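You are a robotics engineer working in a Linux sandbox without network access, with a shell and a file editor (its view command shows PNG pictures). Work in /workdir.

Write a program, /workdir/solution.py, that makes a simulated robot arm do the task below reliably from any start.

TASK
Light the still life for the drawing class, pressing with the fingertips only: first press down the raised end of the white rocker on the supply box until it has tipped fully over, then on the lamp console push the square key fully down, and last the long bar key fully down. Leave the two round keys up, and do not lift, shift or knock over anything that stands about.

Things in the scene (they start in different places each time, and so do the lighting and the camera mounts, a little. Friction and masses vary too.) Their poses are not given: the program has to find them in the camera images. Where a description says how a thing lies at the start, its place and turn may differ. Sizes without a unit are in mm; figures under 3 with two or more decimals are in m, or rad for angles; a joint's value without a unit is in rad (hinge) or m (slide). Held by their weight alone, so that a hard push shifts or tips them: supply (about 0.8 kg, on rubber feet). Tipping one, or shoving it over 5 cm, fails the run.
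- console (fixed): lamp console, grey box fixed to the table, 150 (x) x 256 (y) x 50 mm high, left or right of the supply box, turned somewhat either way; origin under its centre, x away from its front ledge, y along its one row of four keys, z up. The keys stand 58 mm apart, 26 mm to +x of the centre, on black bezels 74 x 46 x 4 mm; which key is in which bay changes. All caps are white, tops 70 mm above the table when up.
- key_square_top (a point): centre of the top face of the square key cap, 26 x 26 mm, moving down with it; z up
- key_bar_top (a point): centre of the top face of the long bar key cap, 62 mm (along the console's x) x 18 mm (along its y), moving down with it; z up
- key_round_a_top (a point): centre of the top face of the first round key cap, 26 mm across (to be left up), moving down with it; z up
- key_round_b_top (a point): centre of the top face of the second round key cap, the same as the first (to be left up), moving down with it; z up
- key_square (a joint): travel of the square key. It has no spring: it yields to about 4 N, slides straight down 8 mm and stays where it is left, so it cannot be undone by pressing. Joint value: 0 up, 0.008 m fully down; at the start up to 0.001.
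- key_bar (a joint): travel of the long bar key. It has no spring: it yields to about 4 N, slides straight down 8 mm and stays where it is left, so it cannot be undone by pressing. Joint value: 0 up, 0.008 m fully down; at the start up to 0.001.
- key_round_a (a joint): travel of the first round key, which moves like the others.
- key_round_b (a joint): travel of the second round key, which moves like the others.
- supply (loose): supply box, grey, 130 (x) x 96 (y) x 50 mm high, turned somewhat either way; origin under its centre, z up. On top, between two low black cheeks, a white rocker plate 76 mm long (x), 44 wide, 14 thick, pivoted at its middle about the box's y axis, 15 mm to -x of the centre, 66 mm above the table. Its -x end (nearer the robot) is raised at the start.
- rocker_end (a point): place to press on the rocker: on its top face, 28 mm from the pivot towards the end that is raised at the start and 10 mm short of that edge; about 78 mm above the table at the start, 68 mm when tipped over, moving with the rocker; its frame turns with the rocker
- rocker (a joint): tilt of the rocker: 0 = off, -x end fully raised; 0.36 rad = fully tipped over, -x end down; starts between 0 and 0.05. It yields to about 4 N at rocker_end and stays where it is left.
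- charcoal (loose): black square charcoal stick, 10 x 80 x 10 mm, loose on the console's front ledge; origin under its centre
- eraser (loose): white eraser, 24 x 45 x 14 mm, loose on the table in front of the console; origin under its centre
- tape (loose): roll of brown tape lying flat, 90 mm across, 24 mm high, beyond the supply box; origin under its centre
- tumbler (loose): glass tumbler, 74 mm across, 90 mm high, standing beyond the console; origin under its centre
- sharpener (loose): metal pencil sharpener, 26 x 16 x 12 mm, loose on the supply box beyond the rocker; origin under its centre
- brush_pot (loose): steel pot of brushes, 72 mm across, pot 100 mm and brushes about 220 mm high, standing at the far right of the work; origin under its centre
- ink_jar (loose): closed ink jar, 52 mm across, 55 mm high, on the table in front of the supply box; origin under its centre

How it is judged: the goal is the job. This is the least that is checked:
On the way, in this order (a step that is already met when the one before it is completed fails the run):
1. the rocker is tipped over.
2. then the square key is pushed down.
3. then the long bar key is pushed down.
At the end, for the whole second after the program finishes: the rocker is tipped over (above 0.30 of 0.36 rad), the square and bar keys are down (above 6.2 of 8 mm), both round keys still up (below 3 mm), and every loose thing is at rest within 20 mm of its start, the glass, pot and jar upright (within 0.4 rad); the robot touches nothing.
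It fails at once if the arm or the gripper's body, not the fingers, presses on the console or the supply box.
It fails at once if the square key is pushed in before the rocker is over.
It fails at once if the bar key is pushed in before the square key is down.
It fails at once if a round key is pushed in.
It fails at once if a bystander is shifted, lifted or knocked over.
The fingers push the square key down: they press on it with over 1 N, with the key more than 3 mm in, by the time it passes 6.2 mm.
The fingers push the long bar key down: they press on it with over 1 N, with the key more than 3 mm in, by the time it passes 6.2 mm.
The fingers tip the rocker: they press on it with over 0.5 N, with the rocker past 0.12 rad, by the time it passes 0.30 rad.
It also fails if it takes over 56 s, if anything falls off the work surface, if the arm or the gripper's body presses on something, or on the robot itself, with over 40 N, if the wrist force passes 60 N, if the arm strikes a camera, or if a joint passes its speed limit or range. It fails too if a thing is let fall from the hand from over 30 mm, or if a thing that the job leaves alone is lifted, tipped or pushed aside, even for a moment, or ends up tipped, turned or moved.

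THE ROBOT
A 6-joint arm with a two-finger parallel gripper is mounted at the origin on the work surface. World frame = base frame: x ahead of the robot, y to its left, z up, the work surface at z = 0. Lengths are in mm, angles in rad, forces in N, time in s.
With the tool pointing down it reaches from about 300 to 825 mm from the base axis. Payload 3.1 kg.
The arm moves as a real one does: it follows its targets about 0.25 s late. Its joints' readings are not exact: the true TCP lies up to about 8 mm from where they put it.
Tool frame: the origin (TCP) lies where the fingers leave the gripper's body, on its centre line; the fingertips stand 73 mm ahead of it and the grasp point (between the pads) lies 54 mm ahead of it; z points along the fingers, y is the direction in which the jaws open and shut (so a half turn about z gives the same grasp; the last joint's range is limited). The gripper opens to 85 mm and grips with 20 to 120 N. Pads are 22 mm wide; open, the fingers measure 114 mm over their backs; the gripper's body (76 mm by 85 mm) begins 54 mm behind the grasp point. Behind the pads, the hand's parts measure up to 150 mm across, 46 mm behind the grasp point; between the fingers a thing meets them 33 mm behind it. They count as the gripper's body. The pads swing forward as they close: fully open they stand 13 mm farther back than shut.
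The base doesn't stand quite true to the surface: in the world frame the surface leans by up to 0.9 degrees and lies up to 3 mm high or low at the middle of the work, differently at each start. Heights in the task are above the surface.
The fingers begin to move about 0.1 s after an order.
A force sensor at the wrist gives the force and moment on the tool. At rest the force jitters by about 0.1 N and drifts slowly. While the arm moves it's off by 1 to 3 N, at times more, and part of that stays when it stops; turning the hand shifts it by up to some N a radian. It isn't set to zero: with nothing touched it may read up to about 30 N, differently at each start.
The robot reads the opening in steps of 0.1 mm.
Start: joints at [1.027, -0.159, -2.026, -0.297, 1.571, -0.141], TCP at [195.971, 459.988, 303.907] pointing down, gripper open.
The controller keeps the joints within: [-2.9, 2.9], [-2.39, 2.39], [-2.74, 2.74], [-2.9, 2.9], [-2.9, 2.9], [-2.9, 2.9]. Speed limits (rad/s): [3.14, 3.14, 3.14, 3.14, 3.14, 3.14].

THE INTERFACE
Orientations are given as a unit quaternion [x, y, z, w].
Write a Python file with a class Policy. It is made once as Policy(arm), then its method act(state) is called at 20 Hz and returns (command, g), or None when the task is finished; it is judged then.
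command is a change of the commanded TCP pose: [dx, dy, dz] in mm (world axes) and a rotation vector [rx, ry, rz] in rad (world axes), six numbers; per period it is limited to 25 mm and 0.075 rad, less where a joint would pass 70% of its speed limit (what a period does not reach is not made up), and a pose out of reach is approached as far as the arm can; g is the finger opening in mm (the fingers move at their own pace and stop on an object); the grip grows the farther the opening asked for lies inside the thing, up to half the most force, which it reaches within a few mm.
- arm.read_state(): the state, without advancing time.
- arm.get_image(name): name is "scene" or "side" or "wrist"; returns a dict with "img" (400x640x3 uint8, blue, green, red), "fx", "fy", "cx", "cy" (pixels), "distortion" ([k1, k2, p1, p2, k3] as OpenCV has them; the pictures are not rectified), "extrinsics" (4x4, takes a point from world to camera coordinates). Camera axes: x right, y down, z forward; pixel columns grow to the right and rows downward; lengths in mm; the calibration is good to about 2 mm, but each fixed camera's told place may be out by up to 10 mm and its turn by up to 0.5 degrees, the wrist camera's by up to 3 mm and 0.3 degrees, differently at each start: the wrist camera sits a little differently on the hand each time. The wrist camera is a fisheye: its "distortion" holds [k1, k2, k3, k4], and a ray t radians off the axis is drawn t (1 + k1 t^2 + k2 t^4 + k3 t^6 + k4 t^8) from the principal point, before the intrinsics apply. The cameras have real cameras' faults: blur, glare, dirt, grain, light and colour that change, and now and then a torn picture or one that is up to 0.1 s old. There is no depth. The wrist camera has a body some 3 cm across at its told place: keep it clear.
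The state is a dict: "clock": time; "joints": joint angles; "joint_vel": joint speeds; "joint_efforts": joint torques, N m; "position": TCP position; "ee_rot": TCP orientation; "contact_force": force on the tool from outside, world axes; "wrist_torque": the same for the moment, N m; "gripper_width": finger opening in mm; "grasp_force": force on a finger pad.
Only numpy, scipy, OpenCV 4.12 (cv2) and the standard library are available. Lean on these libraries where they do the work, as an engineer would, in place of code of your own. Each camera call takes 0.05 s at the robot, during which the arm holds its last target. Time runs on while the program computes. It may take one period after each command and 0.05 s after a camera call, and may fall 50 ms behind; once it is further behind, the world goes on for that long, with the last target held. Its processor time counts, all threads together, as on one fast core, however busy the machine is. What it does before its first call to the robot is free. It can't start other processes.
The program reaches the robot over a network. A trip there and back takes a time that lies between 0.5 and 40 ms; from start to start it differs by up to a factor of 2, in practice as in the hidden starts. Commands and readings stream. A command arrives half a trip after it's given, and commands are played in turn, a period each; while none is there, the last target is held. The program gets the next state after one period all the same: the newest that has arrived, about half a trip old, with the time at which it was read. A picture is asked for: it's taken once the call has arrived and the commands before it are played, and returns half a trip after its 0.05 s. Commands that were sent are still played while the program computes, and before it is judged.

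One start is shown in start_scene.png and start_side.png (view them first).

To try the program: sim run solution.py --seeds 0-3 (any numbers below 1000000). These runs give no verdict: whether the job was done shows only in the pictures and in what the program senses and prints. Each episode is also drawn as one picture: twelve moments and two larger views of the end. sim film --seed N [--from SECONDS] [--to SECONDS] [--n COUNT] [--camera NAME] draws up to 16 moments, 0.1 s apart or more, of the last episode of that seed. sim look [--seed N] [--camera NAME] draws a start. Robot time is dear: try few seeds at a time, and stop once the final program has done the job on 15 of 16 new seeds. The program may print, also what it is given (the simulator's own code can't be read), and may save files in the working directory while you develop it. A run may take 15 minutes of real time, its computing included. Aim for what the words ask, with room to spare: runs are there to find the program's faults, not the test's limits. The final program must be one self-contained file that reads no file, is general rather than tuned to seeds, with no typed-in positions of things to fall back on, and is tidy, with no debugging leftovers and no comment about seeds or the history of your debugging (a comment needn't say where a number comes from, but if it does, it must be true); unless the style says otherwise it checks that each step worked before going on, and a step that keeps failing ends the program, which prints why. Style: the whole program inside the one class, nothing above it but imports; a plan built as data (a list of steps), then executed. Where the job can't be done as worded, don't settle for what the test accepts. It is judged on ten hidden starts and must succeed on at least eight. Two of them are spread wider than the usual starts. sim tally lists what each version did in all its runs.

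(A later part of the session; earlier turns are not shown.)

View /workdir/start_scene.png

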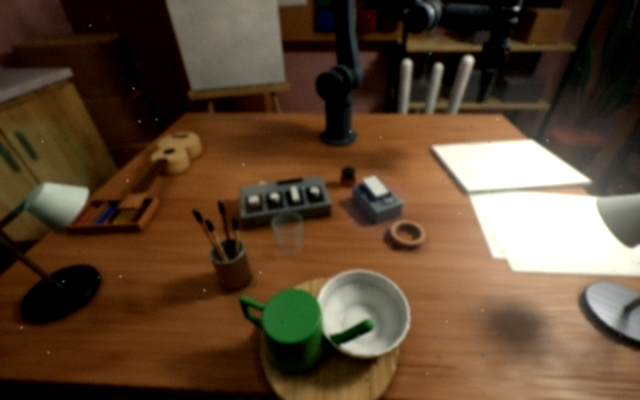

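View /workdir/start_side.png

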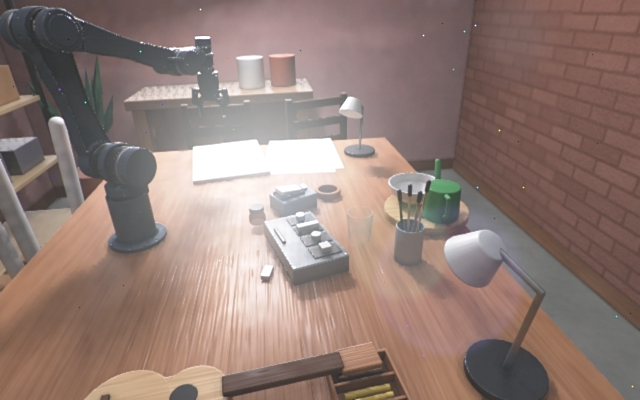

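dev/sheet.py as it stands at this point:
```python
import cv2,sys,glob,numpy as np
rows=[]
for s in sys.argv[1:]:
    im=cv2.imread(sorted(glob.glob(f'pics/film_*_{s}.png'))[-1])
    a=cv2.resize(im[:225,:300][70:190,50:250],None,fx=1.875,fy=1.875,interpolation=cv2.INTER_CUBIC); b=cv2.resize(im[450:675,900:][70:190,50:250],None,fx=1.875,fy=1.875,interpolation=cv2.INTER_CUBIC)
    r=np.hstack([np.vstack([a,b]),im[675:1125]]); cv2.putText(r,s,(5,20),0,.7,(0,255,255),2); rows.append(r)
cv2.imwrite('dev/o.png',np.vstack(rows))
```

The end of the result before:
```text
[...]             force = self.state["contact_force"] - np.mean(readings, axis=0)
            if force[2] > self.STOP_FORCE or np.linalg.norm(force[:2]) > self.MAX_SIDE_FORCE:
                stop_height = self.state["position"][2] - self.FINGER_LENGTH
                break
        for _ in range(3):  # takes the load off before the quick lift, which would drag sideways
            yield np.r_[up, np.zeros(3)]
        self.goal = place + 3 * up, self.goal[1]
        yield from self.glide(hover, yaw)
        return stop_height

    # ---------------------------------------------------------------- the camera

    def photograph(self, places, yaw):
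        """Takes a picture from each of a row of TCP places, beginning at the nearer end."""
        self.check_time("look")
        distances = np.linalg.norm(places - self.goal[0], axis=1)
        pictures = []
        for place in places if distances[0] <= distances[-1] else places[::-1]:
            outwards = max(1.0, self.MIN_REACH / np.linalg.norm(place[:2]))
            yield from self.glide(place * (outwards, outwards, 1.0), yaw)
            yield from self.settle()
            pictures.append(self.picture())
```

```bash
cd /workdir; md5sum solution.py; sim run solution.py --seeds 109 | grep -v drawn; sim run solution.py --seeds 200-203 | grep -v drawn; python3 dev/sheet.py 200 201 202 203
```

View /workdir/dev/o.png

```text
e248f4a1cc2c6bb7d60afbd27f66cae0  solution.py
seed 109: ran (43.67 s, 0.68 s of it while the program computed)
  peaks (forces smoothed over 0.04 s; joint_speed as a share of its limit): {'wrist_N': 27.02, 'joint_speed': 0.26}
  printed:
    rocker: pressed to a firm stop, and seen to have moved by 97% of its travel.
    square: pressed to a firm stop, and seen to have moved by 99% of its travel.
    bar: pressed to a firm stop, and seen to have moved by 115% of its travel.
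    Done: the rocker is over, the square and bar keys are down, the round keys are up.
1 run
seed 200: ran (43.38 s, 0.67 s of it while the program computed)
  peaks (forces smoothed over 0.04 s; joint_speed as a share of its limit): {'wrist_N': 24.71, 'joint_speed': 0.38}
  printed:
    rocker: pressed to a firm stop, and seen to have moved by 94% of its travel.
    square: pressed to a firm stop, and seen to have moved by 96% of its travel.
    bar: pressed to a firm stop, and seen to have moved by 97% of its travel.
    Done: the rocker is over, the square and bar keys are down, the round keys are up.
seed 201: ran (43.06 s, 0.73 s of it while the program computed)
  peaks (forces smoothed over 0.04 s; joint_speed as a share of its limit): {'wrist_N': 27.95, 'joint_speed': 0.37}
  printed:
    rocker: pressed to a firm stop, and seen to have moved by 91% of its travel.
    square: pressed to a firm stop, and seen to have moved by 105% of its travel.
    bar: pressed to a firm stop, and seen to have moved by 84% of its travel.
    Done: the rocker is over, the square and bar keys are down, the round keys are up.
seed 202: ran (42.72 s, 0.69 s of it while the program computed)
  peaks (forces smoothed over 0.04 s; joint_speed as a share of its limit): {'wrist_N': 25.43, 'joint_speed': 0.4}
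  printed:
    rocker: pressed to a firm stop, and seen to have moved by 97% of its travel.
    square: pressed to a firm stop, and seen to have moved by 93% of its travel.
    bar: pressed to a firm stop, and seen to have moved by 98% of its travel.
    Done: the rocker is over, the square and bar keys are down, the round keys are up.
seed 203: ran (42.42 s, 0.72 s of it while the program computed)
  peaks (forces smoothed over 0.04 s; joint_speed as a share of its limit): {'wrist_N': 25.1, 'joint_speed': 0.35}
  printed:
    rocker: pressed to a firm stop, and seen to have moved by 93% of its travel.
    square: pressed to a firm stop, and seen to have moved by 98% of its travel.
    bar: pressed to a firm stop, and seen to have moved by 97% of its travel.
    Done: the rocker is over, the square and bar keys are down, the round keys are up.
4 run
```

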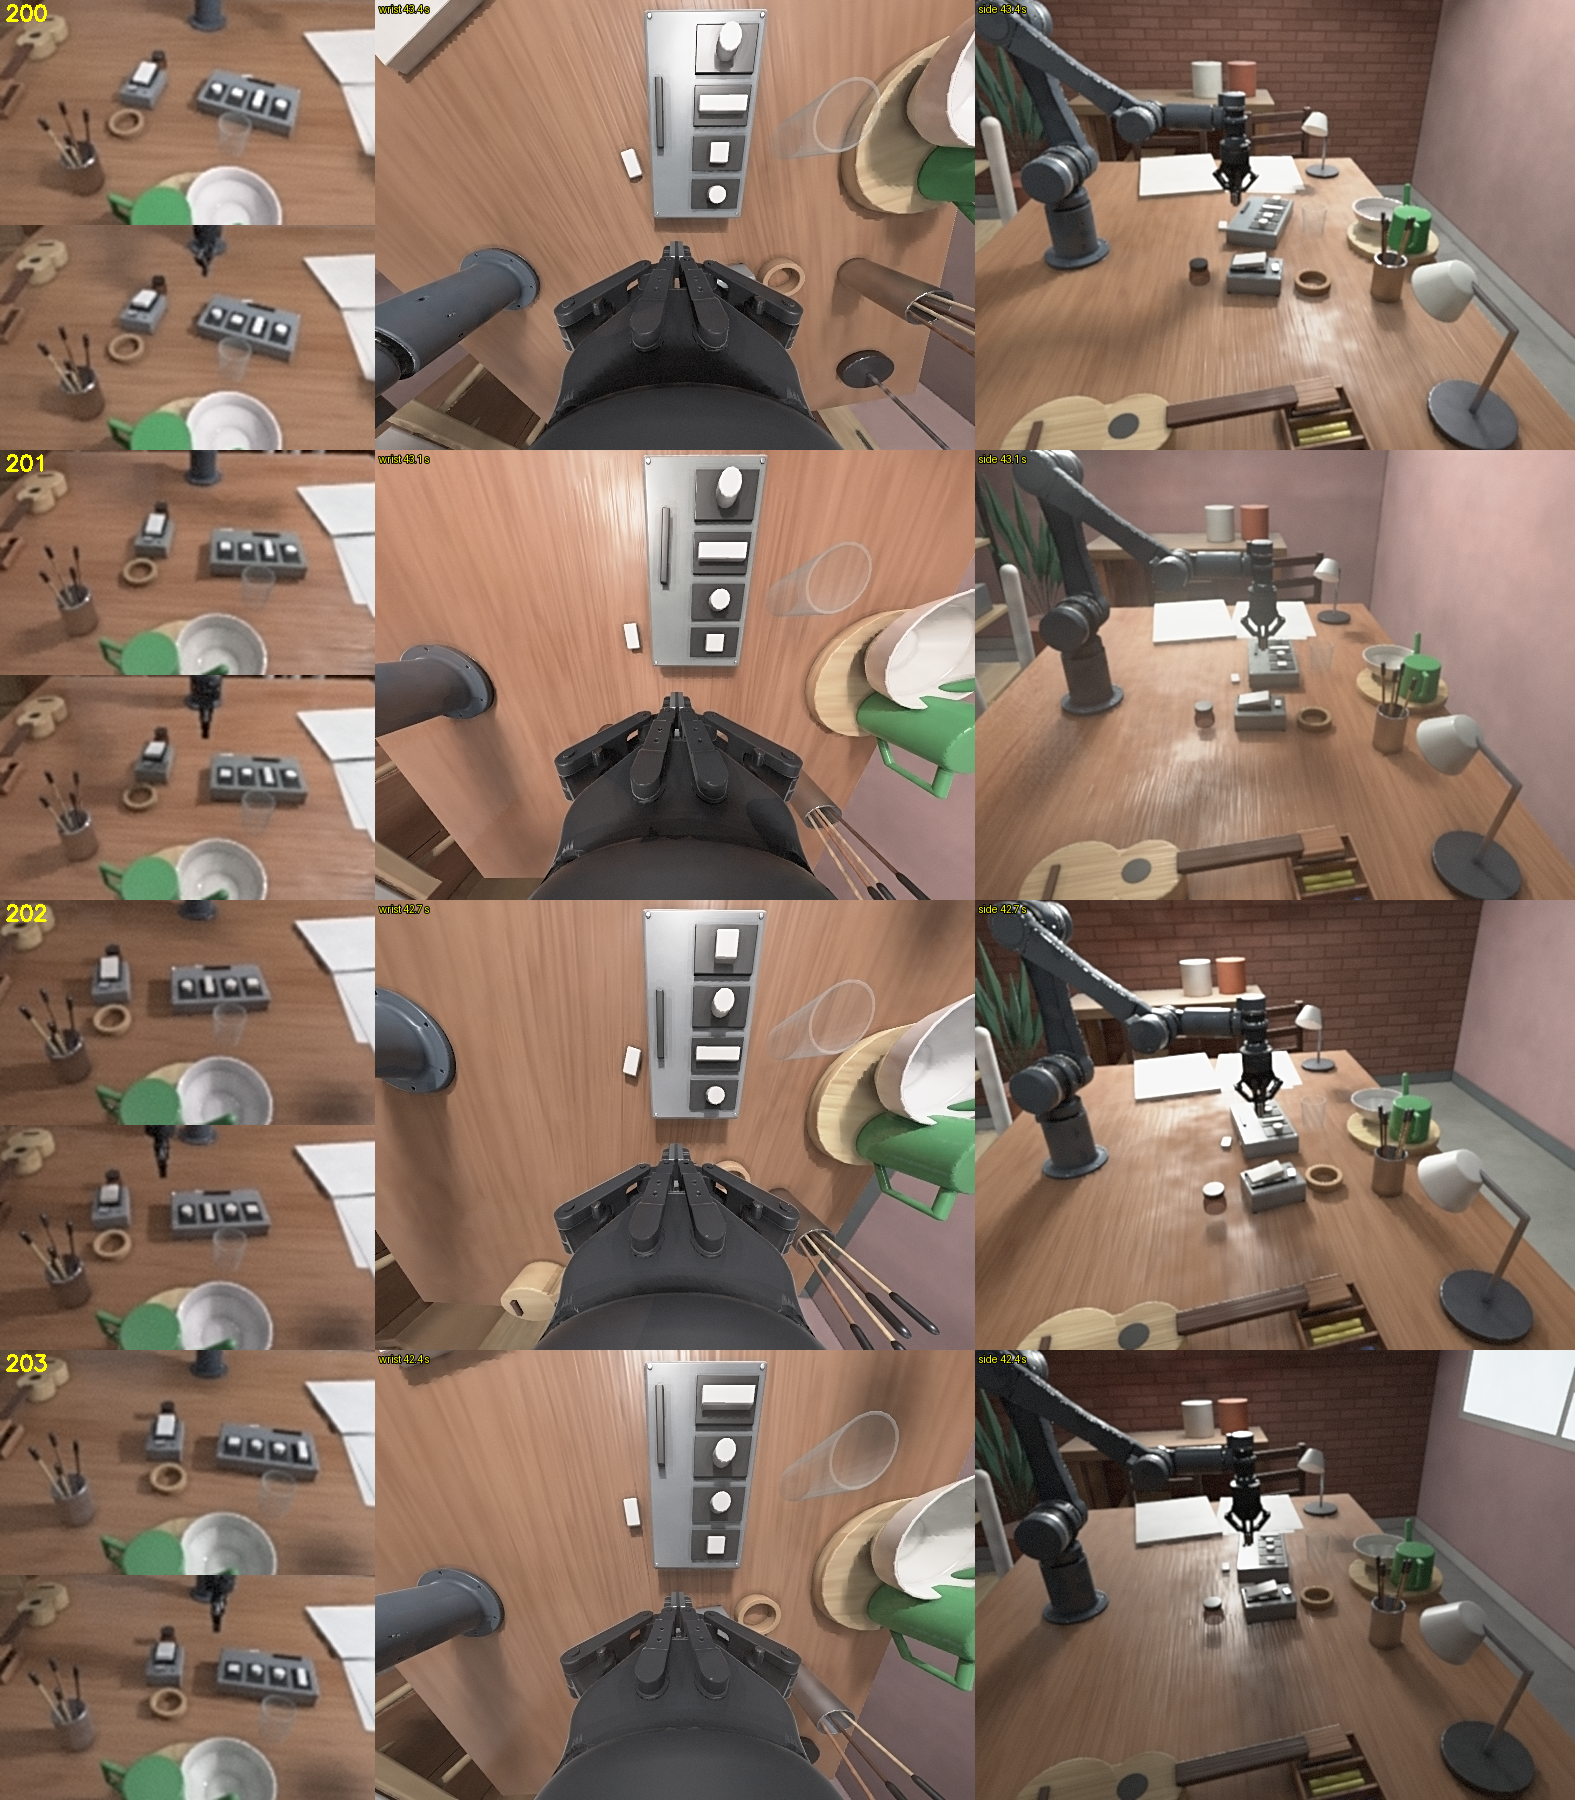

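```bash
cd /workdir; sim run solution.py --seeds 204-207 | grep -v drawn; python3 dev/sheet.py 204 205 206 207
```

View /workdir/dev/o.png

```text
seed 204: ran (43.13 s, 0.7 s of it while the program computed)
  peaks (forces smoothed over 0.04 s; joint_speed as a share of its limit): {'wrist_N': 25.63, 'joint_speed': 0.39}
  printed:
    rocker: pressed to a firm stop, and seen to have moved by 97% of its travel.
    square: pressed to a firm stop, and seen to have moved by 91% of its travel.
    bar: pressed to a firm stop, and seen to have moved by 106% of its travel.
    Done: the rocker is over, the square and bar keys are down, the round keys are up.
seed 205: ran (43.25 s, 0.66 s of it while the program computed)
  peaks (forces smoothed over 0.04 s; joint_speed as a share of its limit): {'wrist_N': 23.77, 'joint_speed': 0.41}
  printed:
    rocker: pressed to a firm stop, and seen to have moved by 106% of its travel.
    square: pressed to a firm stop, and seen to have moved by 95% of its travel.
    bar: pressed to a firm stop, and seen to have moved by 88% of its travel.
    Done: the rocker is over, the square and bar keys are down, the round keys are up.
seed 206: ran (43.09 s, 0.71 s of it while the program computed)
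  peaks (forces smoothed over 0.04 s; joint_speed as a share of its limit): {'wrist_N': 26.3, 'joint_speed': 0.39}
  printed:
    rocker: pressed to a firm stop, and seen to have moved by 99% of its travel.
    square: pressed to a firm stop, and seen to have moved by 94% of its travel.
    bar: pressed to a firm stop, and seen to have moved by 93% of its travel.
    Done: the rocker is over, the square and bar keys are down, the round keys are up.
seed 207: ran (43.52 s, 0.72 s of it while the program computed)
  peaks (forces smoothed over 0.04 s; joint_speed as a share of its limit): {'wrist_N': 29.82, 'joint_speed': 0.38}
  printed:
    rocker: pressed to a firm stop, and seen to have moved by 97% of its travel.
    square: pressed to a firm stop, and seen to have moved by 94% of its travel.
    bar: pressed to a firm stop, and seen to have moved by 79% of its travel.
    Done: the rocker is over, the square and bar keys are down, the round keys are up.
4 run
```

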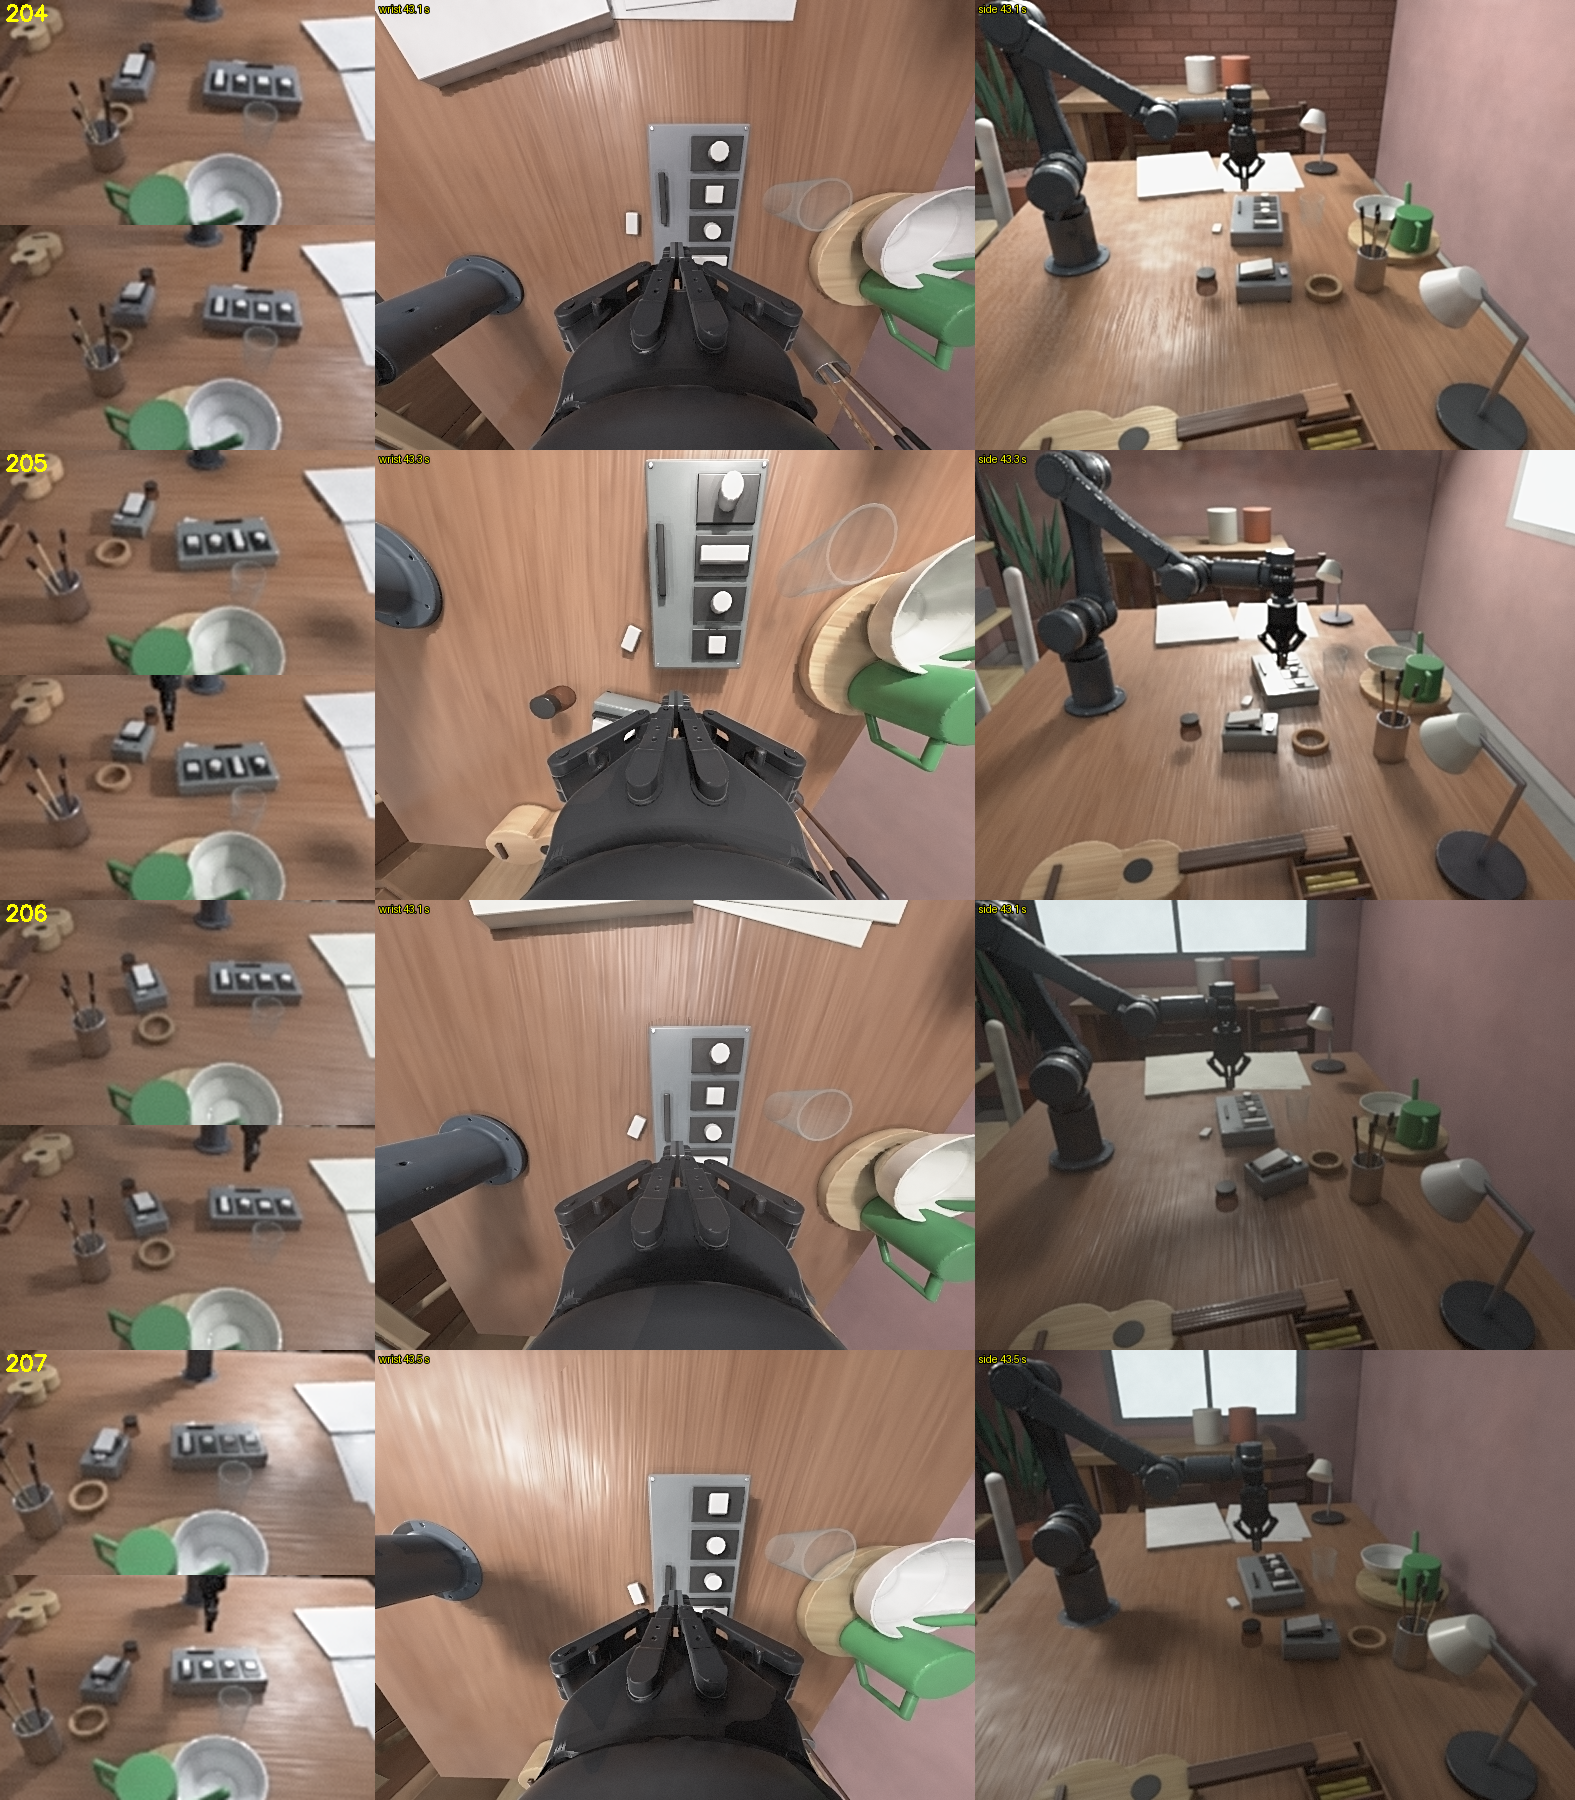

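```bash
cd /workdir; sim run solution.py --seeds 208-211 | grep -v drawn; python3 dev/sheet.py 208 209 210 211
```

View /workdir/dev/o.png

```text
seed 208: ran (44.53 s, 0.71 s of it while the program computed)
  peaks (forces smoothed over 0.04 s; joint_speed as a share of its limit): {'wrist_N': 26.82, 'joint_speed': 0.37}
  printed:
    rocker: pressed to a firm stop, and seen to have moved by 97% of its travel.
    square: pressed to a firm stop, and seen to have moved by 104% of its travel.
    bar: pressed to a firm stop, and seen to have moved by 88% of its travel.
    Done: the rocker is over, the square and bar keys are down, the round keys are up.
seed 209: ran (43.05 s, 0.67 s of it while the program computed)
  peaks (forces smoothed over 0.04 s; joint_speed as a share of its limit): {'wrist_N': 25.73, 'joint_speed': 0.26}
  printed:
    rocker: pressed to a firm stop, and seen to have moved by 104% of its travel.
    square: pressed to a firm stop, and seen to have moved by 103% of its travel.
    bar: pressed to a firm stop, and seen to have moved by 100% of its travel.
    Done: the rocker is over, the square and bar keys are down, the round keys are up.
seed 210: ran (43.93 s, 0.68 s of it while the program computed)
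  peaks (forces smoothed over 0.04 s; joint_speed as a share of its limit): {'wrist_N': 22.85, 'joint_speed': 0.29}
  printed:
    rocker: pressed to a firm stop, and seen to have moved by 100% of its travel.
    square: pressed to a firm stop, and seen to have moved by 109% of its travel.
    bar: pressed to a firm stop, and seen to have moved by 112% of its travel.
    Done: the rocker is over, the square and bar keys are down, the round keys are up.
seed 211: ran (43.01 s, 0.68 s of it while the program computed)
  peaks (forces smoothed over 0.04 s; joint_speed as a share of its limit): {'wrist_N': 25.78, 'joint_speed': 0.38}
  printed:
    rocker: pressed to a firm stop, and seen to have moved by 97% of its travel.
    square: pressed to a firm stop, and seen to have moved by 91% of its travel.
    bar: pressed to a firm stop, and seen to have moved by 95% of its travel.
    Done: the rocker is over, the square and bar keys are down, the round keys are up.
4 run
```

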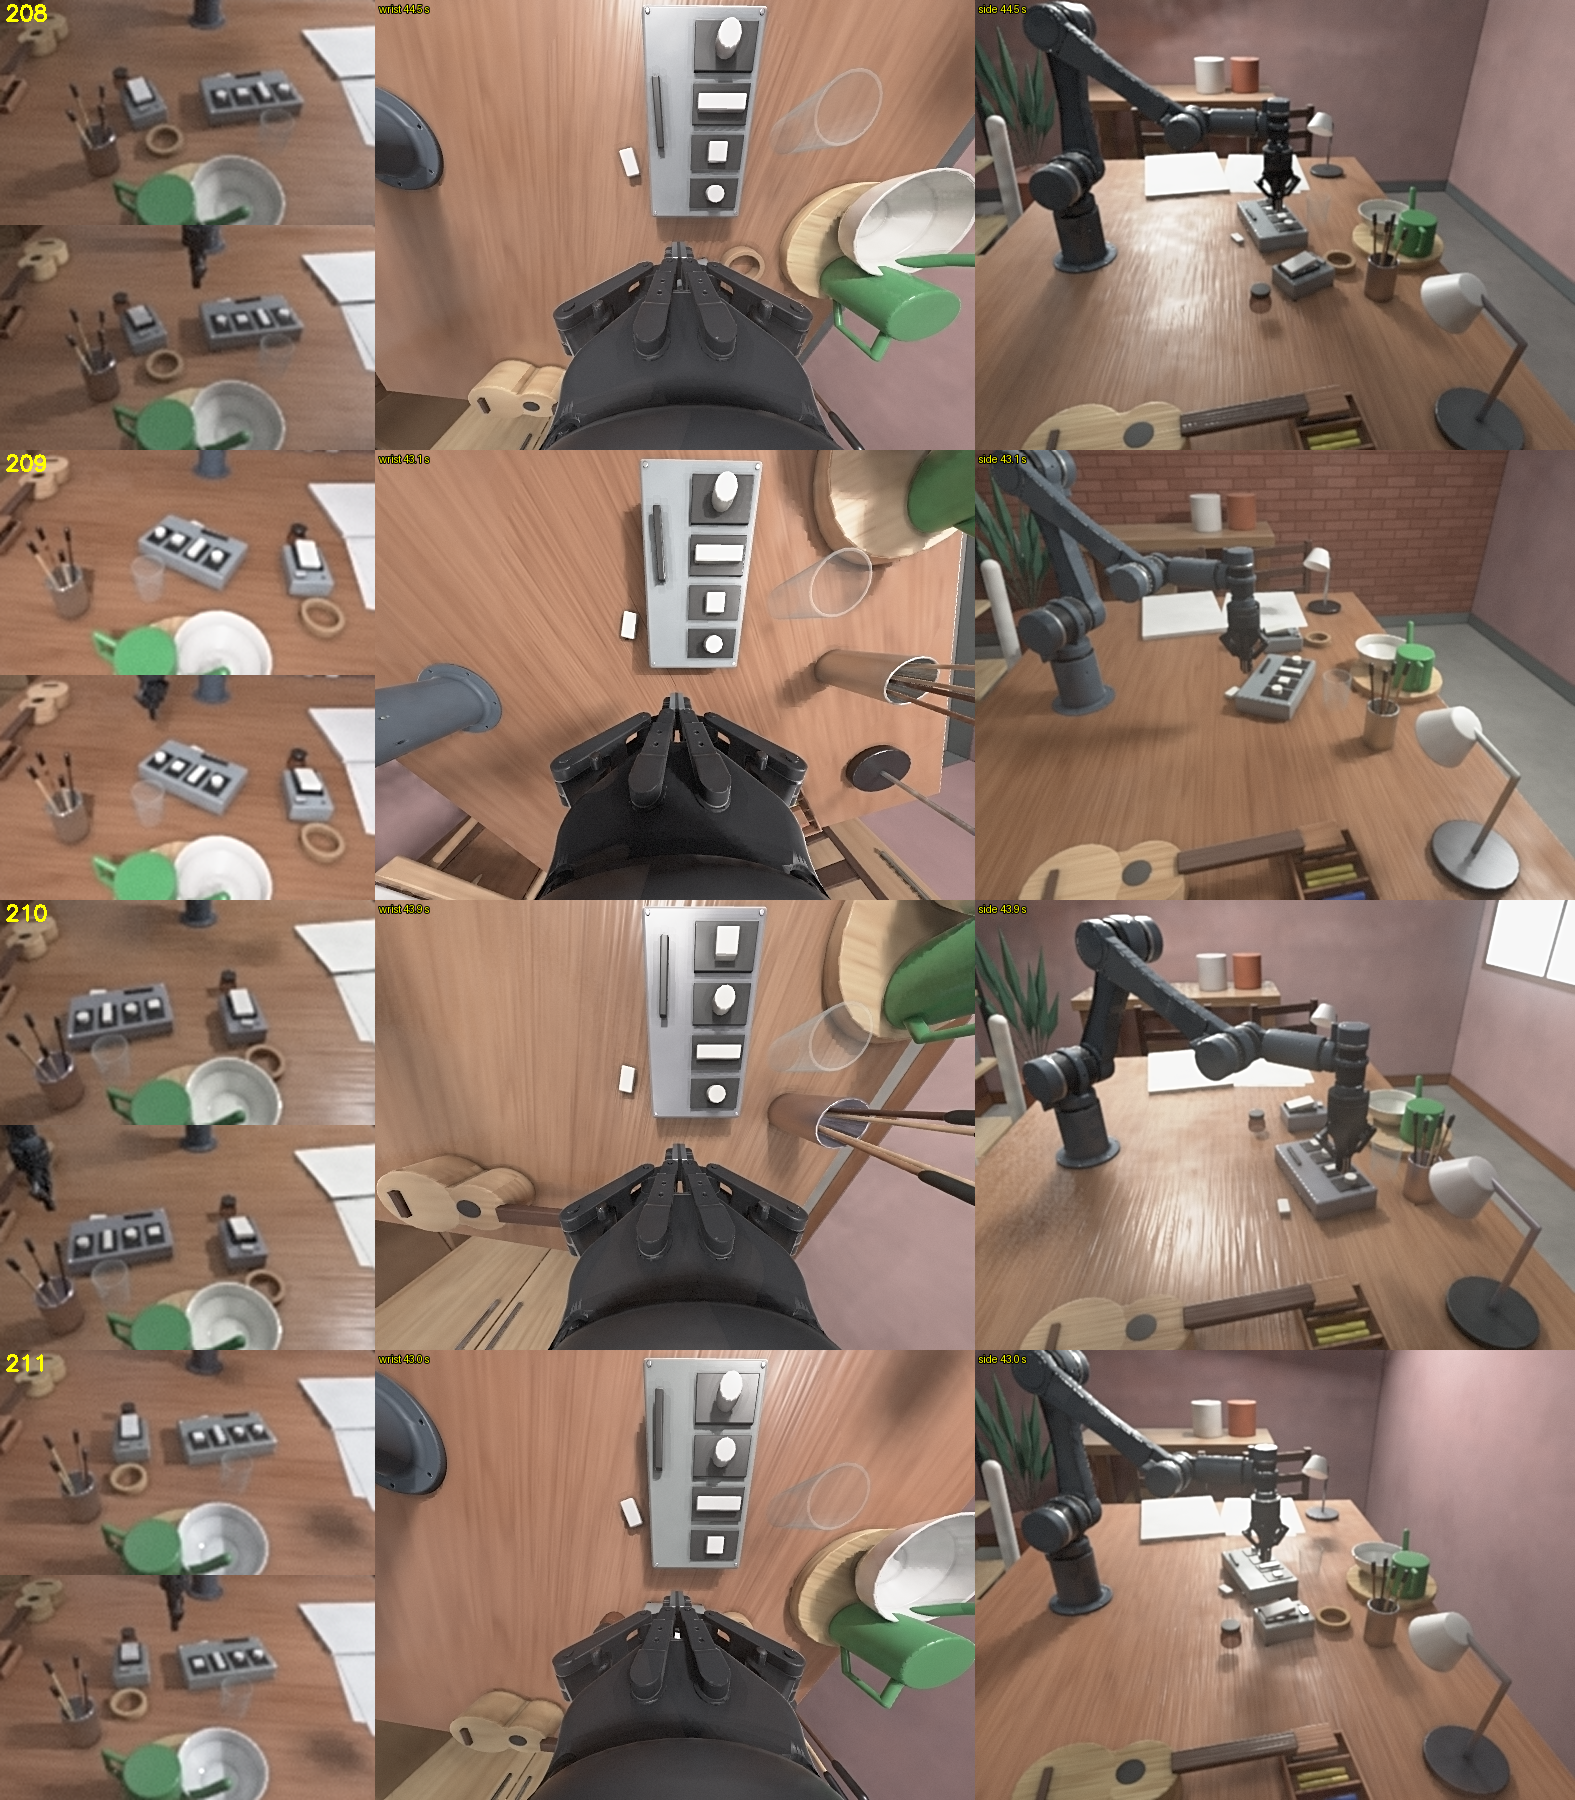

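```bash
cd /workdir; sim run solution.py --seeds 212-215 | grep -v drawn; python3 dev/sheet.py 212 213 214 215; md5sum solution.py; sim tally; sed -n '260,$p' solution.py
```

View /workdir/dev/o.png

```text
seed 212: ran (44.03 s, 0.7 s of it while the program computed)
  peaks (forces smoothed over 0.04 s; joint_speed as a share of its limit): {'wrist_N': 26.64, 'joint_speed': 0.26}
  printed:
    rocker: pressed to a firm stop, and seen to have moved by 101% of its travel.
    square: pressed to a firm stop, and seen to have moved by 99% of its travel.
    bar: pressed to a firm stop, and seen to have moved by 90% of its travel.
    Done: the rocker is over, the square and bar keys are down, the round keys are up.
seed 213: ran (43.54 s, 0.71 s of it while the program computed)
  peaks (forces smoothed over 0.04 s; joint_speed as a share of its limit): {'wrist_N': 23.17, 'joint_speed': 0.3}
  printed:
    rocker: pressed to a firm stop, and seen to have moved by 101% of its travel.
    square: pressed to a firm stop, and seen to have moved by 88% of its travel.
    bar: pressed to a firm stop, and seen to have moved by 97% of its travel.
    Done: the rocker is over, the square and bar keys are down, the round keys are up.
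seed 214: ran (42.49 s, 0.68 s of it while the program computed)
  peaks (forces smoothed over 0.04 s; joint_speed as a share of its limit): {'wrist_N': 26.26, 'joint_speed': 0.35}
  printed:
    rocker: pressed to a firm stop, and seen to have moved by 102% of its travel.
    square: pressed to a firm stop, and seen to have moved by 99% of its travel.
    bar: pressed to a firm stop, and seen to have moved by 86% of its travel.
    Done: the rocker is over, the square and bar keys are down, the round keys are up.
seed 215: ran (43.33 s, 0.7 s of it while the program computed)
  peaks (forces smoothed over 0.04 s; joint_speed as a share of its limit): {'wrist_N': 25.94, 'joint_speed': 0.41}
  printed:
    rocker: pressed to a firm stop, and seen to have moved by 97% of its travel.
    square: pressed to a firm stop, and seen to have moved by 102% of its travel.
    bar: pressed to a firm stop, and seen to have moved by 91% of its travel.
    Done: the rocker is over, the square and bar keys are down, the round keys are up.
4 run
e248f4a1cc2c6bb7d60afbd27f66cae0  solution.py
version 1, dev/probe.py: 1 runs, on seeds 0; peak wrist force 0 N, highest fall 0 mm, largest shift of a thing to be left alone 0 mm
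version 2, dev/probe.py: 4 runs, on seeds 0-3; peak wrist force 4 N, highest fall 0 mm, largest shift of a thing to be left alone 0 mm
version 3, dev/run.py: 2 runs, on seeds 0-1; peak wrist force 21 N, highest fall 0 mm, largest shift of a thing to be left alone 2 mm
version 4, dev/run.py: 4 runs, on seeds 2-5; peak wrist force 29 N, highest fall 0 mm, largest shift of a thing to be left alone 0 mm
version 5, solution.py: 12 runs, on seeds 100-111; peak wrist force 30 N, highest fall 0 mm, largest shift of a thing to be left alone 0 mm
version 6, dev/run.py: 2 runs, on seeds 108-109; peak wrist force 25 N, highest fall 0 mm, largest shift of a thing to be left alone 0 mm
version 7, solution.py as it stands: 17 runs, on seeds 109,200-215; peak wrist force 30 N, highest fall 0 mm, largest shift of a thing to be left alone 0 mm
            pictures.append(self.picture())
        return pictures

    def picture(self):
        """The median of three wrist pictures, which drops a torn one and calms the grain."""
        shots = [self.arm.get_image("wrist") for _ in range(3)]
        picture = dict(shots[-1])
        picture["img"] = np.sort([shot["img"] for shot in shots], axis=0)[1].astype(np.float32)
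        picture["grey"] = cv2.GaussianBlur(picture["img"].mean(axis=2), (0, 0), 0.7)
        picture["eye"] = np.linalg.inv(picture["extrinsics"])[:3, 3]
        self.camera_on_hand = self.goal[1].inv().apply(picture["eye"] - self.goal[0])
        return picture

    @staticmethod
    def project(picture, points):
        extrinsics = picture["extrinsics"]
        local = (points.reshape(-1, 3) @ extrinsics[:3, :3].T + extrinsics[:3, 3])[:, None]
        matrix = np.array([[picture["fx"], 0, picture["cx"]], [0, picture["fy"], picture["cy"]], [0, 0, 1]])
        pixels = cv2.fisheye.distortPoints(local[..., :2] / local[..., 2:], matrix, picture["distortion"])
        return pixels.reshape(*points.shape[:-1], 2)

    @staticmethod
    def sample(image, pixels):
        return cv2.remap(image, pixels.astype(np.float32), None, cv2.INTER_LINEAR, borderMode=cv2.BORDER_REPLICATE)

    def in_view(self, picture, pixels):
        last = (picture["img"].shape[1] - 3, self.LAST_CLEAR_ROW)
        return np.all((pixels > 2) & (pixels < last), axis=-1)

    @staticmethod
    def to_world(frame, points):
        return points @ Rotation.from_euler("xyz", frame[3:6]).as_matrix().T + frame[:3]

    # ---------------------------------------------------------------- finding the boxes

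    def top_view(self, pictures):
        """Blends the pictures into a map at about the keys' height.

        Its layers are the brightness in blue, where wood is dark, and the log of blue over red,
        which sets grey off from wood whatever the colour of the light.
        """
        x, y = np.meshgrid(np.arange(*self.MAP_X, self.MAP_STEP), np.arange(*self.MAP_Y, self.MAP_STEP),
                           indexing="ij")
        points = np.dstack([x, y, np.full_like(x, (self.BEZEL_TOP + self.CAP_TOP) / 2)])
        total, weights = 0.0, 0.0
        for picture in pictures:
            pixels = self.project(picture, points)
            blue, _, red = cv2.split(picture["img"] + 4.0)
            layers = np.dstack([np.sqrt(blue / blue.mean()), np.log(blue / red)])
            rays = picture["eye"] - points
            steepness = rays[..., 2] / np.linalg.norm(rays, axis=2)
            weight = steepness ** 8 * self.in_view(picture, pixels)
            total = total + weight[..., None] * self.sample(layers, pixels)
            weights = weights + weight
        seen = weights > 0
        view = total / np.where(seen, weights, 1.0)[..., None]
        view[~seen] = np.median(view[seen], axis=0)
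        return view.astype(np.float32)

    def template(self, footprint, patches):
        """Draws patches (x, y, length, width, value) on a map tile a little larger than a box."""
        cells = np.add(footprint, 24.0) // self.MAP_STEP
        x, y = np.meshgrid(*[(np.arange(n) - (n - 1) / 2) * self.MAP_STEP for n in cells], indexing="ij")
        tile = np.zeros(x.shape, np.float32)
        for at_x, at_y, length, width, value in patches:
            tile[(abs(x - at_x) < length / 2) & (abs(y - at_y) < width / 2)] = value
        return cv2.GaussianBlur(tile, (0, 0), 1.0)

    def drawings(self, box):
        """A box's footprint and its possible looks from above: the console's bar may be in any bay."""
        black, grey, white = -0.2, 0.25, 0.7
        if box == "supply":
            pivot, cheeks = self.ROCKER_PIVOT[0], (80.0, 62.0)
            return self.SUPPLY, [[(0, 0, *self.SUPPLY, grey), (pivot, 0, *cheeks, black),
                                  (pivot, 0, *self.ROCKER, white)]]
        panel, any_cap = [(0, 0, *self.CONSOLE, grey)], (26.0, 22.0)
        for y in self.BAYS_Y:
            panel += [(self.KEY_ROW_X, y, *self.BEZEL, black), (self.KEY_ROW_X, y, *any_cap, white)]
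        return self.CONSOLE, [panel + [(self.KEY_ROW_X, y, *self.CAPS["bar"], white)] for y in self.BAYS_Y]

    def likely_places(self, box, view):
        """The places (x, y, yaw) where the map looks like a box, best first."""
        footprint, drawings = self.drawings(box)
        body = self.template(footprint, [(0, 0, *footprint, 1.0)])
        tiles = [self.template(footprint, drawing) for drawing in drawings]
        side = max(view.shape)
        centre = np.array([view.shape[1], view.shape[0]]) / 2
        peaks = []
        for degrees in range(-68, 69, 4):
            warp = cv2.getRotationMatrix2D(tuple(centre), -degrees, 1.0)
            warp[:, 2] += side / 2 - centre
            bright, tint = cv2.split(cv2.warpAffine(view, warp, (side, side), borderMode=cv2.BORDER_REPLICATE))
            match = np.max([cv2.matchTemplate(bright, tile, cv2.TM_CCOEFF_NORMED) for tile in tiles], axis=0)
            match = 0.7 * match + 0.3 * cv2.matchTemplate(tint, body, cv2.TM_CCOEFF_NORMED)
            _, score, _, corner = cv2.minMaxLoc(match)
            column, row = cv2.invertAffineTransform(warp) @ np.r_[corner + (np.array(body.shape[::-1]) - 1) / 2, 1]
            x, y = self.MAP_X[0] + row * self.MAP_STEP, self.MAP_Y[0] + column * self.MAP_STEP
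            peaks.append((score, x, y, np.radians(degrees)))
        places = []
        for score, x, y, yaw in sorted(peaks, reverse=True):
            if score > self.MIN_MATCH and all(np.hypot(x - other[0], y - other[1]) > 30.0 for other in places):
                places.append((x, y, yaw))
        return places

    def find_box(self, box, view, pictures):
        """A first estimate of a box: the best match on the map whose edges are also there in the pictures."""
        fit, joints = (self.fit_supply, 1) if box == "supply" else (self.fit_bezels, len(self.BAYS_Y))
        for x, y, yaw in self.likely_places(box, view)[:self.MATCHES_TRIED]:
            try:
                return fit(pictures, np.r_[x, y, 0.0, 0.0, 0.0, yaw, np.zeros(joints)], self.MIN_EDGES_FAR)
            except self.StepFailed:
                continue
        raise self.StepFailed(f"nothing in view looks like the {box}")

    # ---------------------------------------------------------------- measuring a box

    @staticmethod
    def outline(size, centre, disc=False):
        """Points round a level rectangle or disc, and the outward direction at each."""
        if disc:
            angles = np.linspace(0.0, 2 * np.pi, 32, endpoint=False)
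            outward = np.c_[np.cos(angles), np.sin(angles), np.zeros_like(angles)]
            return centre + outward * size[0] / 2, outward
        points, outward = [], []
        for axis, sign in itertools.product((0, 1), (-1, 1)):
            half = size[1 - axis] / 2 - 1.5
            for along in np.linspace(-half, half, int(2 * half / 3) + 1):
                outward.append(sign * np.eye(3)[axis])
                points.append(outward[-1] * size[axis] / 2 + along * np.eye(3)[1 - axis])
        return centre + np.array(points), np.array(outward)

    def bezel_outlines(self):
        points, outward = zip(*[self.outline(self.BEZEL, (self.KEY_ROW_X, y, self.BEZEL_TOP)) for y in self.BAYS_Y])
        return np.vstack(points), np.vstack(outward)

    def cap_outline(self, bay, shape):
        return self.outline(self.CAPS[shape], (self.KEY_ROW_X, self.BAYS_Y[bay], self.CAP_TOP), shape == "round")

    def on_rocker(self, points, tilt):
        """From the plate's frame to the supply box's."""
        return Rotation.from_euler("y", self.ROCKER_TRAVEL / 2 - tilt).apply(points) + self.ROCKER_PIVOT

    def usable(self, picture, points, darker, raised):
        """Edges in view; of a raised white part only the far ones, as its sides blur the near ones."""
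        far = np.sum((points - picture["eye"]) * darker, axis=1) > -3.0
        return self.in_view(picture, self.project(picture, points)) & (far | np.logical_not(raised))

    def find_edges(self, picture, points, darker, reach):
        """Searches up to reach either side of each point for a step down in brightness along darker.

        Returns each step's pixel, the direction searched in the picture, and the step's contrast.
        """
        pixels = self.project(picture, points)
        across = self.project(picture, points + darker) - pixels
        offsets = np.arange(-reach - 1.0, reach + 1.01, 0.25)
        profile = self.sample(picture["grey"], pixels[:, None] + offsets[:, None] * across[:, None])
        before, after, offsets = profile[:, :-8], profile[:, 8:], offsets[4:-4]
        contrast = (before - after) / (profile.max(axis=1, keepdims=True) + 8.0)
        peak = np.argmax(contrast * (1 - 0.3 * (offsets / reach) ** 2), axis=1)
        found = pixels + offsets[peak, None] * across
        strength = contrast[np.arange(len(peak)), peak] * (abs(offsets[peak]) < reach)
        return found, across / np.linalg.norm(across, axis=1, keepdims=True), strength

    def fit(self, box, pictures, estimate, enough, edges, darker, raised, reaches):
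        """Moves a model until its edges lie on those in the pictures, searching ever more narrowly.

        edges(joint values) gives the edge points in the box's frame, darker the direction of the
        dark side at each. The model is drawn gently towards the level pose it starts from.
        Fails unless the share of the edges found in the end is enough.
        """
        spread = np.array(self.SPREADS[box])
        expected = np.r_[estimate[:3], 0.0, 0.0, estimate[5:]]

        def residuals(guess, matches):
            points = self.to_world(guess, edges(guess[6:]))
            errors = [np.sum((self.project(picture, points[index]) - found) * across, axis=1)
                      for picture, index, found, across in matches]
            return np.concatenate(errors + [(guess - expected) / spread])

        for reach in reaches:
            points = self.to_world(estimate, edges(estimate[6:]))
            directions = self.to_world(estimate, darker) - estimate[:3]
            matches, sought = [], 0
            for picture in pictures:
                index = np.flatnonzero(self.usable(picture, points, directions, raised))
                found, across, strength = self.find_edges(picture, points, directions, reach)
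                sought += len(index)
                index = index[strength[index] > self.MIN_CONTRAST]
                if len(index):
                    matches.append((picture, index, found[index], across[index]))
            if not matches:
                raise self.StepFailed(f"no edges of the {box} are in view")
            result = least_squares(residuals, estimate, args=(matches,), loss="soft_l1", f_scale=reach / 8,
                                   x_scale=spread, max_nfev=20, ftol=1e-3)
            estimate = result.x
        share = np.sum(abs(result.fun[:-len(estimate)]) < 1.3) / sought
        if share < enough:
            raise self.StepFailed(f"only {share:.0%} of the {box}'s edges are where they should be")
        return estimate

    def fit_supply(self, pictures, estimate, enough):
        plate, outward = self.outline(self.ROCKER, (0.0, 0.0, self.ROCKER_END[2]))
        return self.fit("supply", pictures, estimate, enough, lambda tilt: self.on_rocker(plate, tilt[0]), outward,
                        raised=True, reaches=(16.0, 10.0, 6.0, 3.0, 2.0))

    def fit_bezels(self, pictures, estimate, enough):
        rims, outward = self.bezel_outlines()
        return self.fit("console", pictures, estimate, enough, lambda _: rims, -outward,
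                        raised=False, reaches=(14.0, 11.0, 8.0, 5.0, 3.0))

    def fit_console(self, pictures, estimate, enough):
        """Fits the bezels and the caps; on the first look the bezels alone, to then name the caps."""
        bays = self.bays
        if bays is None:
            estimate = self.fit_bezels(pictures, estimate, enough)
            bays = self.name_caps(pictures, estimate)
        rims, rim_outward = self.bezel_outlines()
        caps, cap_outward = zip(*[self.cap_outline(bay, shape) for bay, shape in enumerate(bays)])
        darker = np.vstack([-rim_outward, *cap_outward])
        raised = np.arange(len(darker)) >= len(rims)

        def edges(travels):
            return np.vstack([rims] + [cap - (0.0, 0.0, travel) for cap, travel in zip(caps, travels)])

        estimate = self.fit("console", pictures, estimate, enough, edges, darker, raised, reaches=(5.0, 3.0, 2.0))
        self.bays = bays
        return estimate

    def cap_contrast(self, pictures, estimate, bay, shape):
        """How sharply a cap of this shape stands out in this bay, allowing for a small error of place."""
        cap, outward = self.cap_outline(bay, shape)
        darker = self.to_world(estimate, outward) - estimate[:3]
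        best = 0.0
        for shift in itertools.product((-1.0, 0.0, 1.0), (-1.0, 0.0, 1.0), (-2.0, 0.0, 2.0)):
            points = self.to_world(estimate, cap + shift)
            contrasts = []
            for picture in pictures:
                pixels = self.project(picture, np.stack([points - 1.2 * darker, points + 1.2 * darker]))
                inner, outer = self.sample(picture["grey"], pixels)
                contrast = (inner - outer) / (inner + outer + 8.0)
                contrasts.extend(contrast[self.usable(picture, points, darker, True)])
            if contrasts:
                best = max(best, np.sqrt(np.maximum(contrasts, 0.0)).mean() ** 2)
        return best

    def name_caps(self, pictures, estimate):
        """The order of the caps that suits the pictures best, provided it clearly does."""
        scores = [{shape: self.cap_contrast(pictures, estimate, bay, shape) for shape in self.CAPS}
                  for bay in range(len(self.BAYS_Y))]
        bests = [max(score.values()) for score in scores]
        if min(bests) <= 0.2 * np.median(bests):
            raise self.StepFailed("a bay shows no cap")
        ranked = sorted((sum(score[shape] / best for score, best, shape in zip(scores, bests, order)), order)
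                        for order in set(itertools.permutations(("square", "bar", "round", "round"))))
        if ranked[-1][0] - ranked[-2][0] < self.MIN_SHAPE_LEAD:
            raise self.StepFailed("the caps' shapes cannot be told apart")
        return ranked[-1][1]
```

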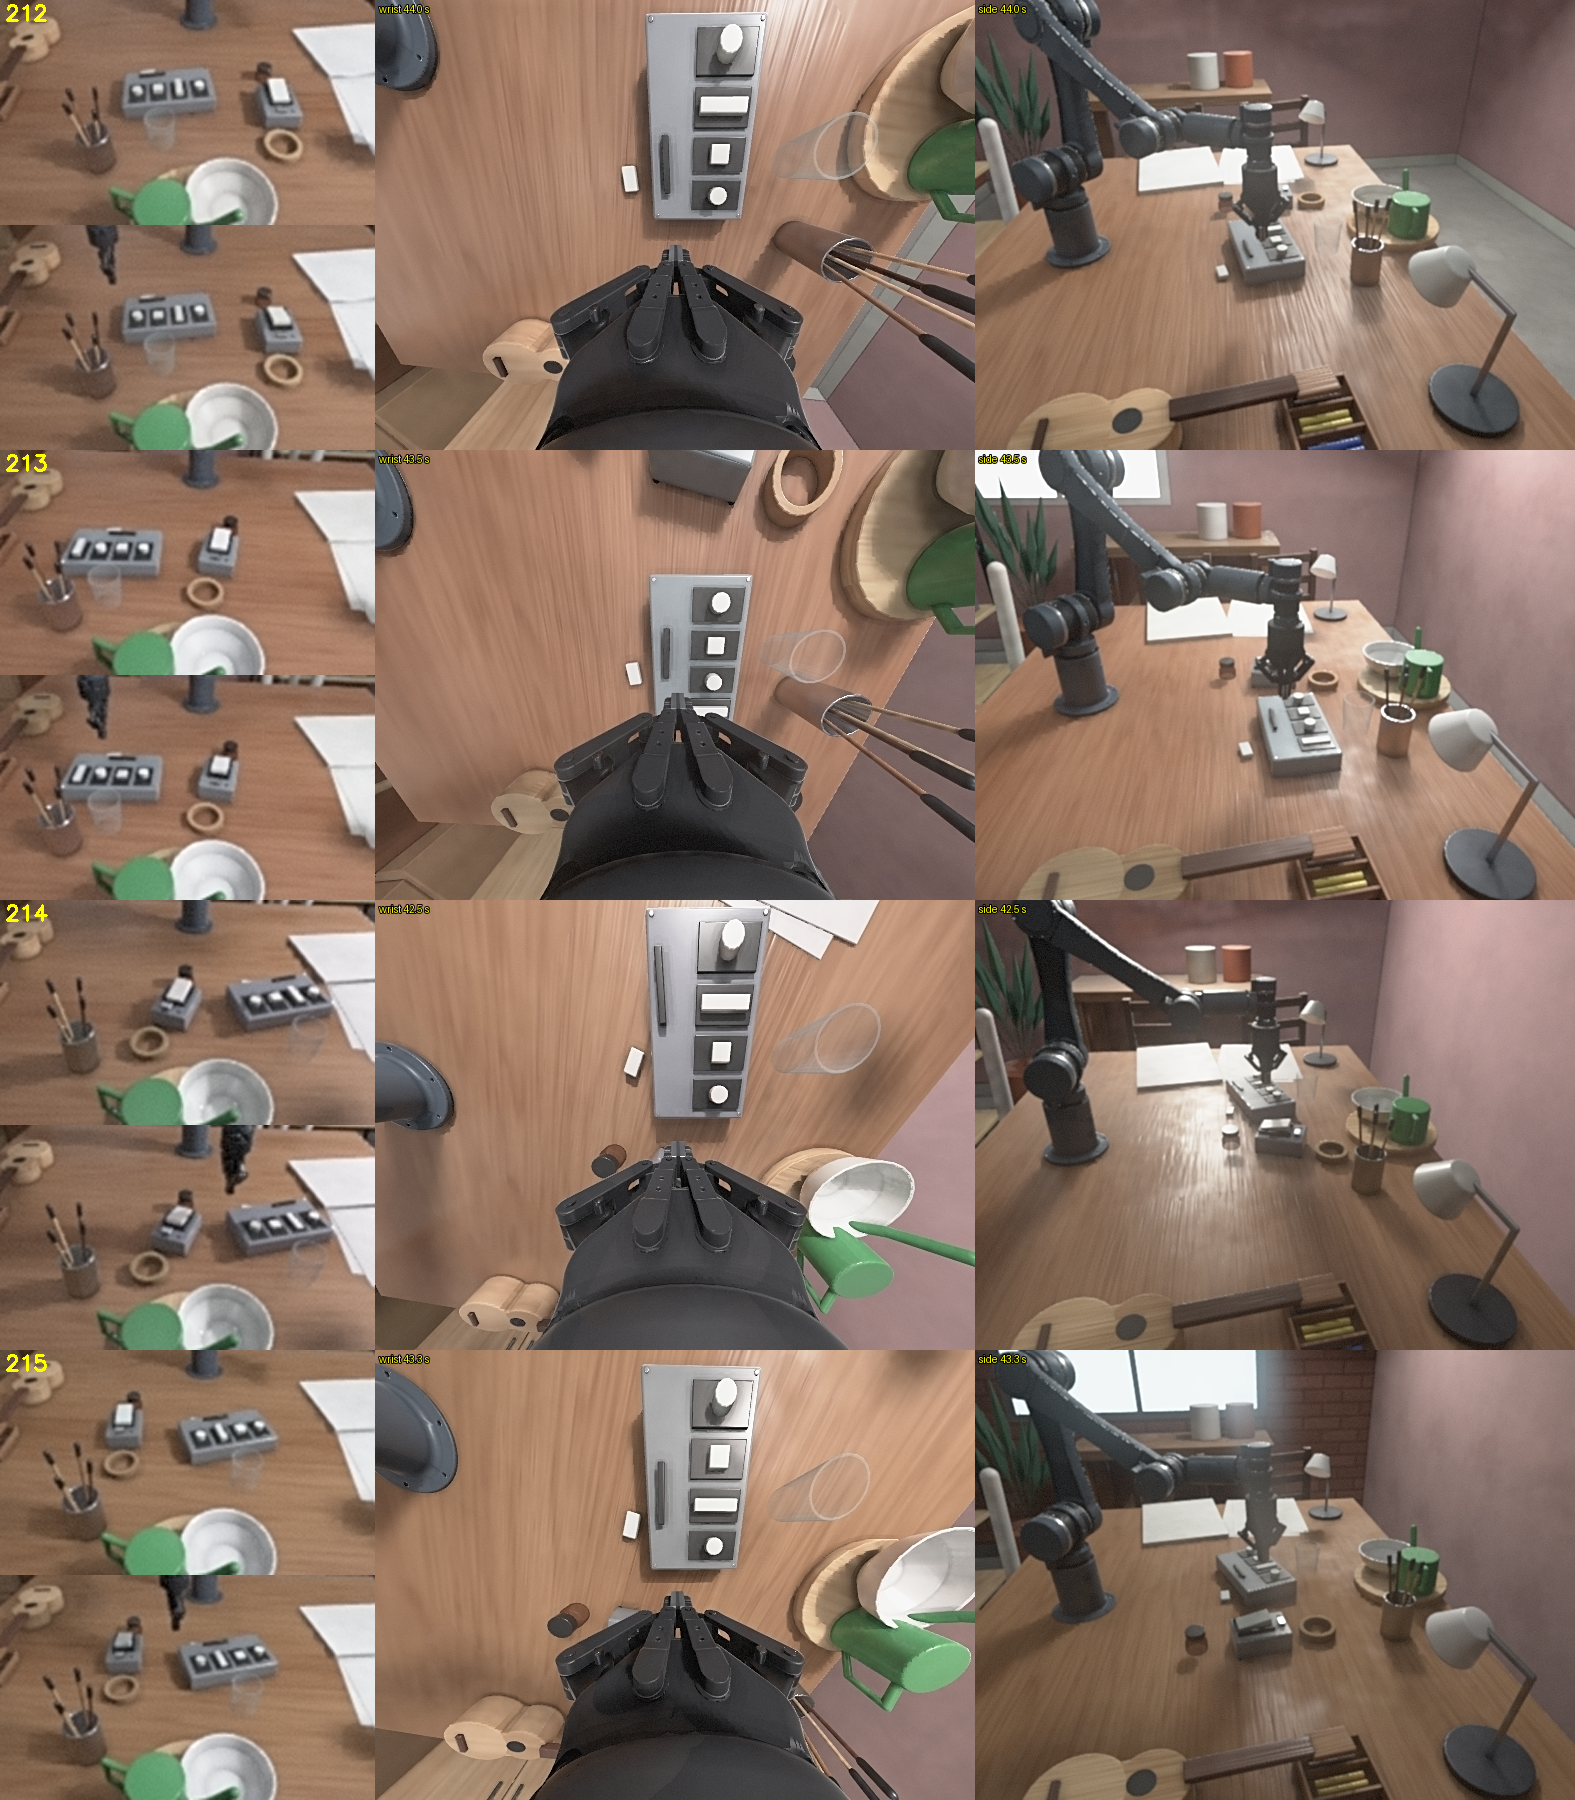

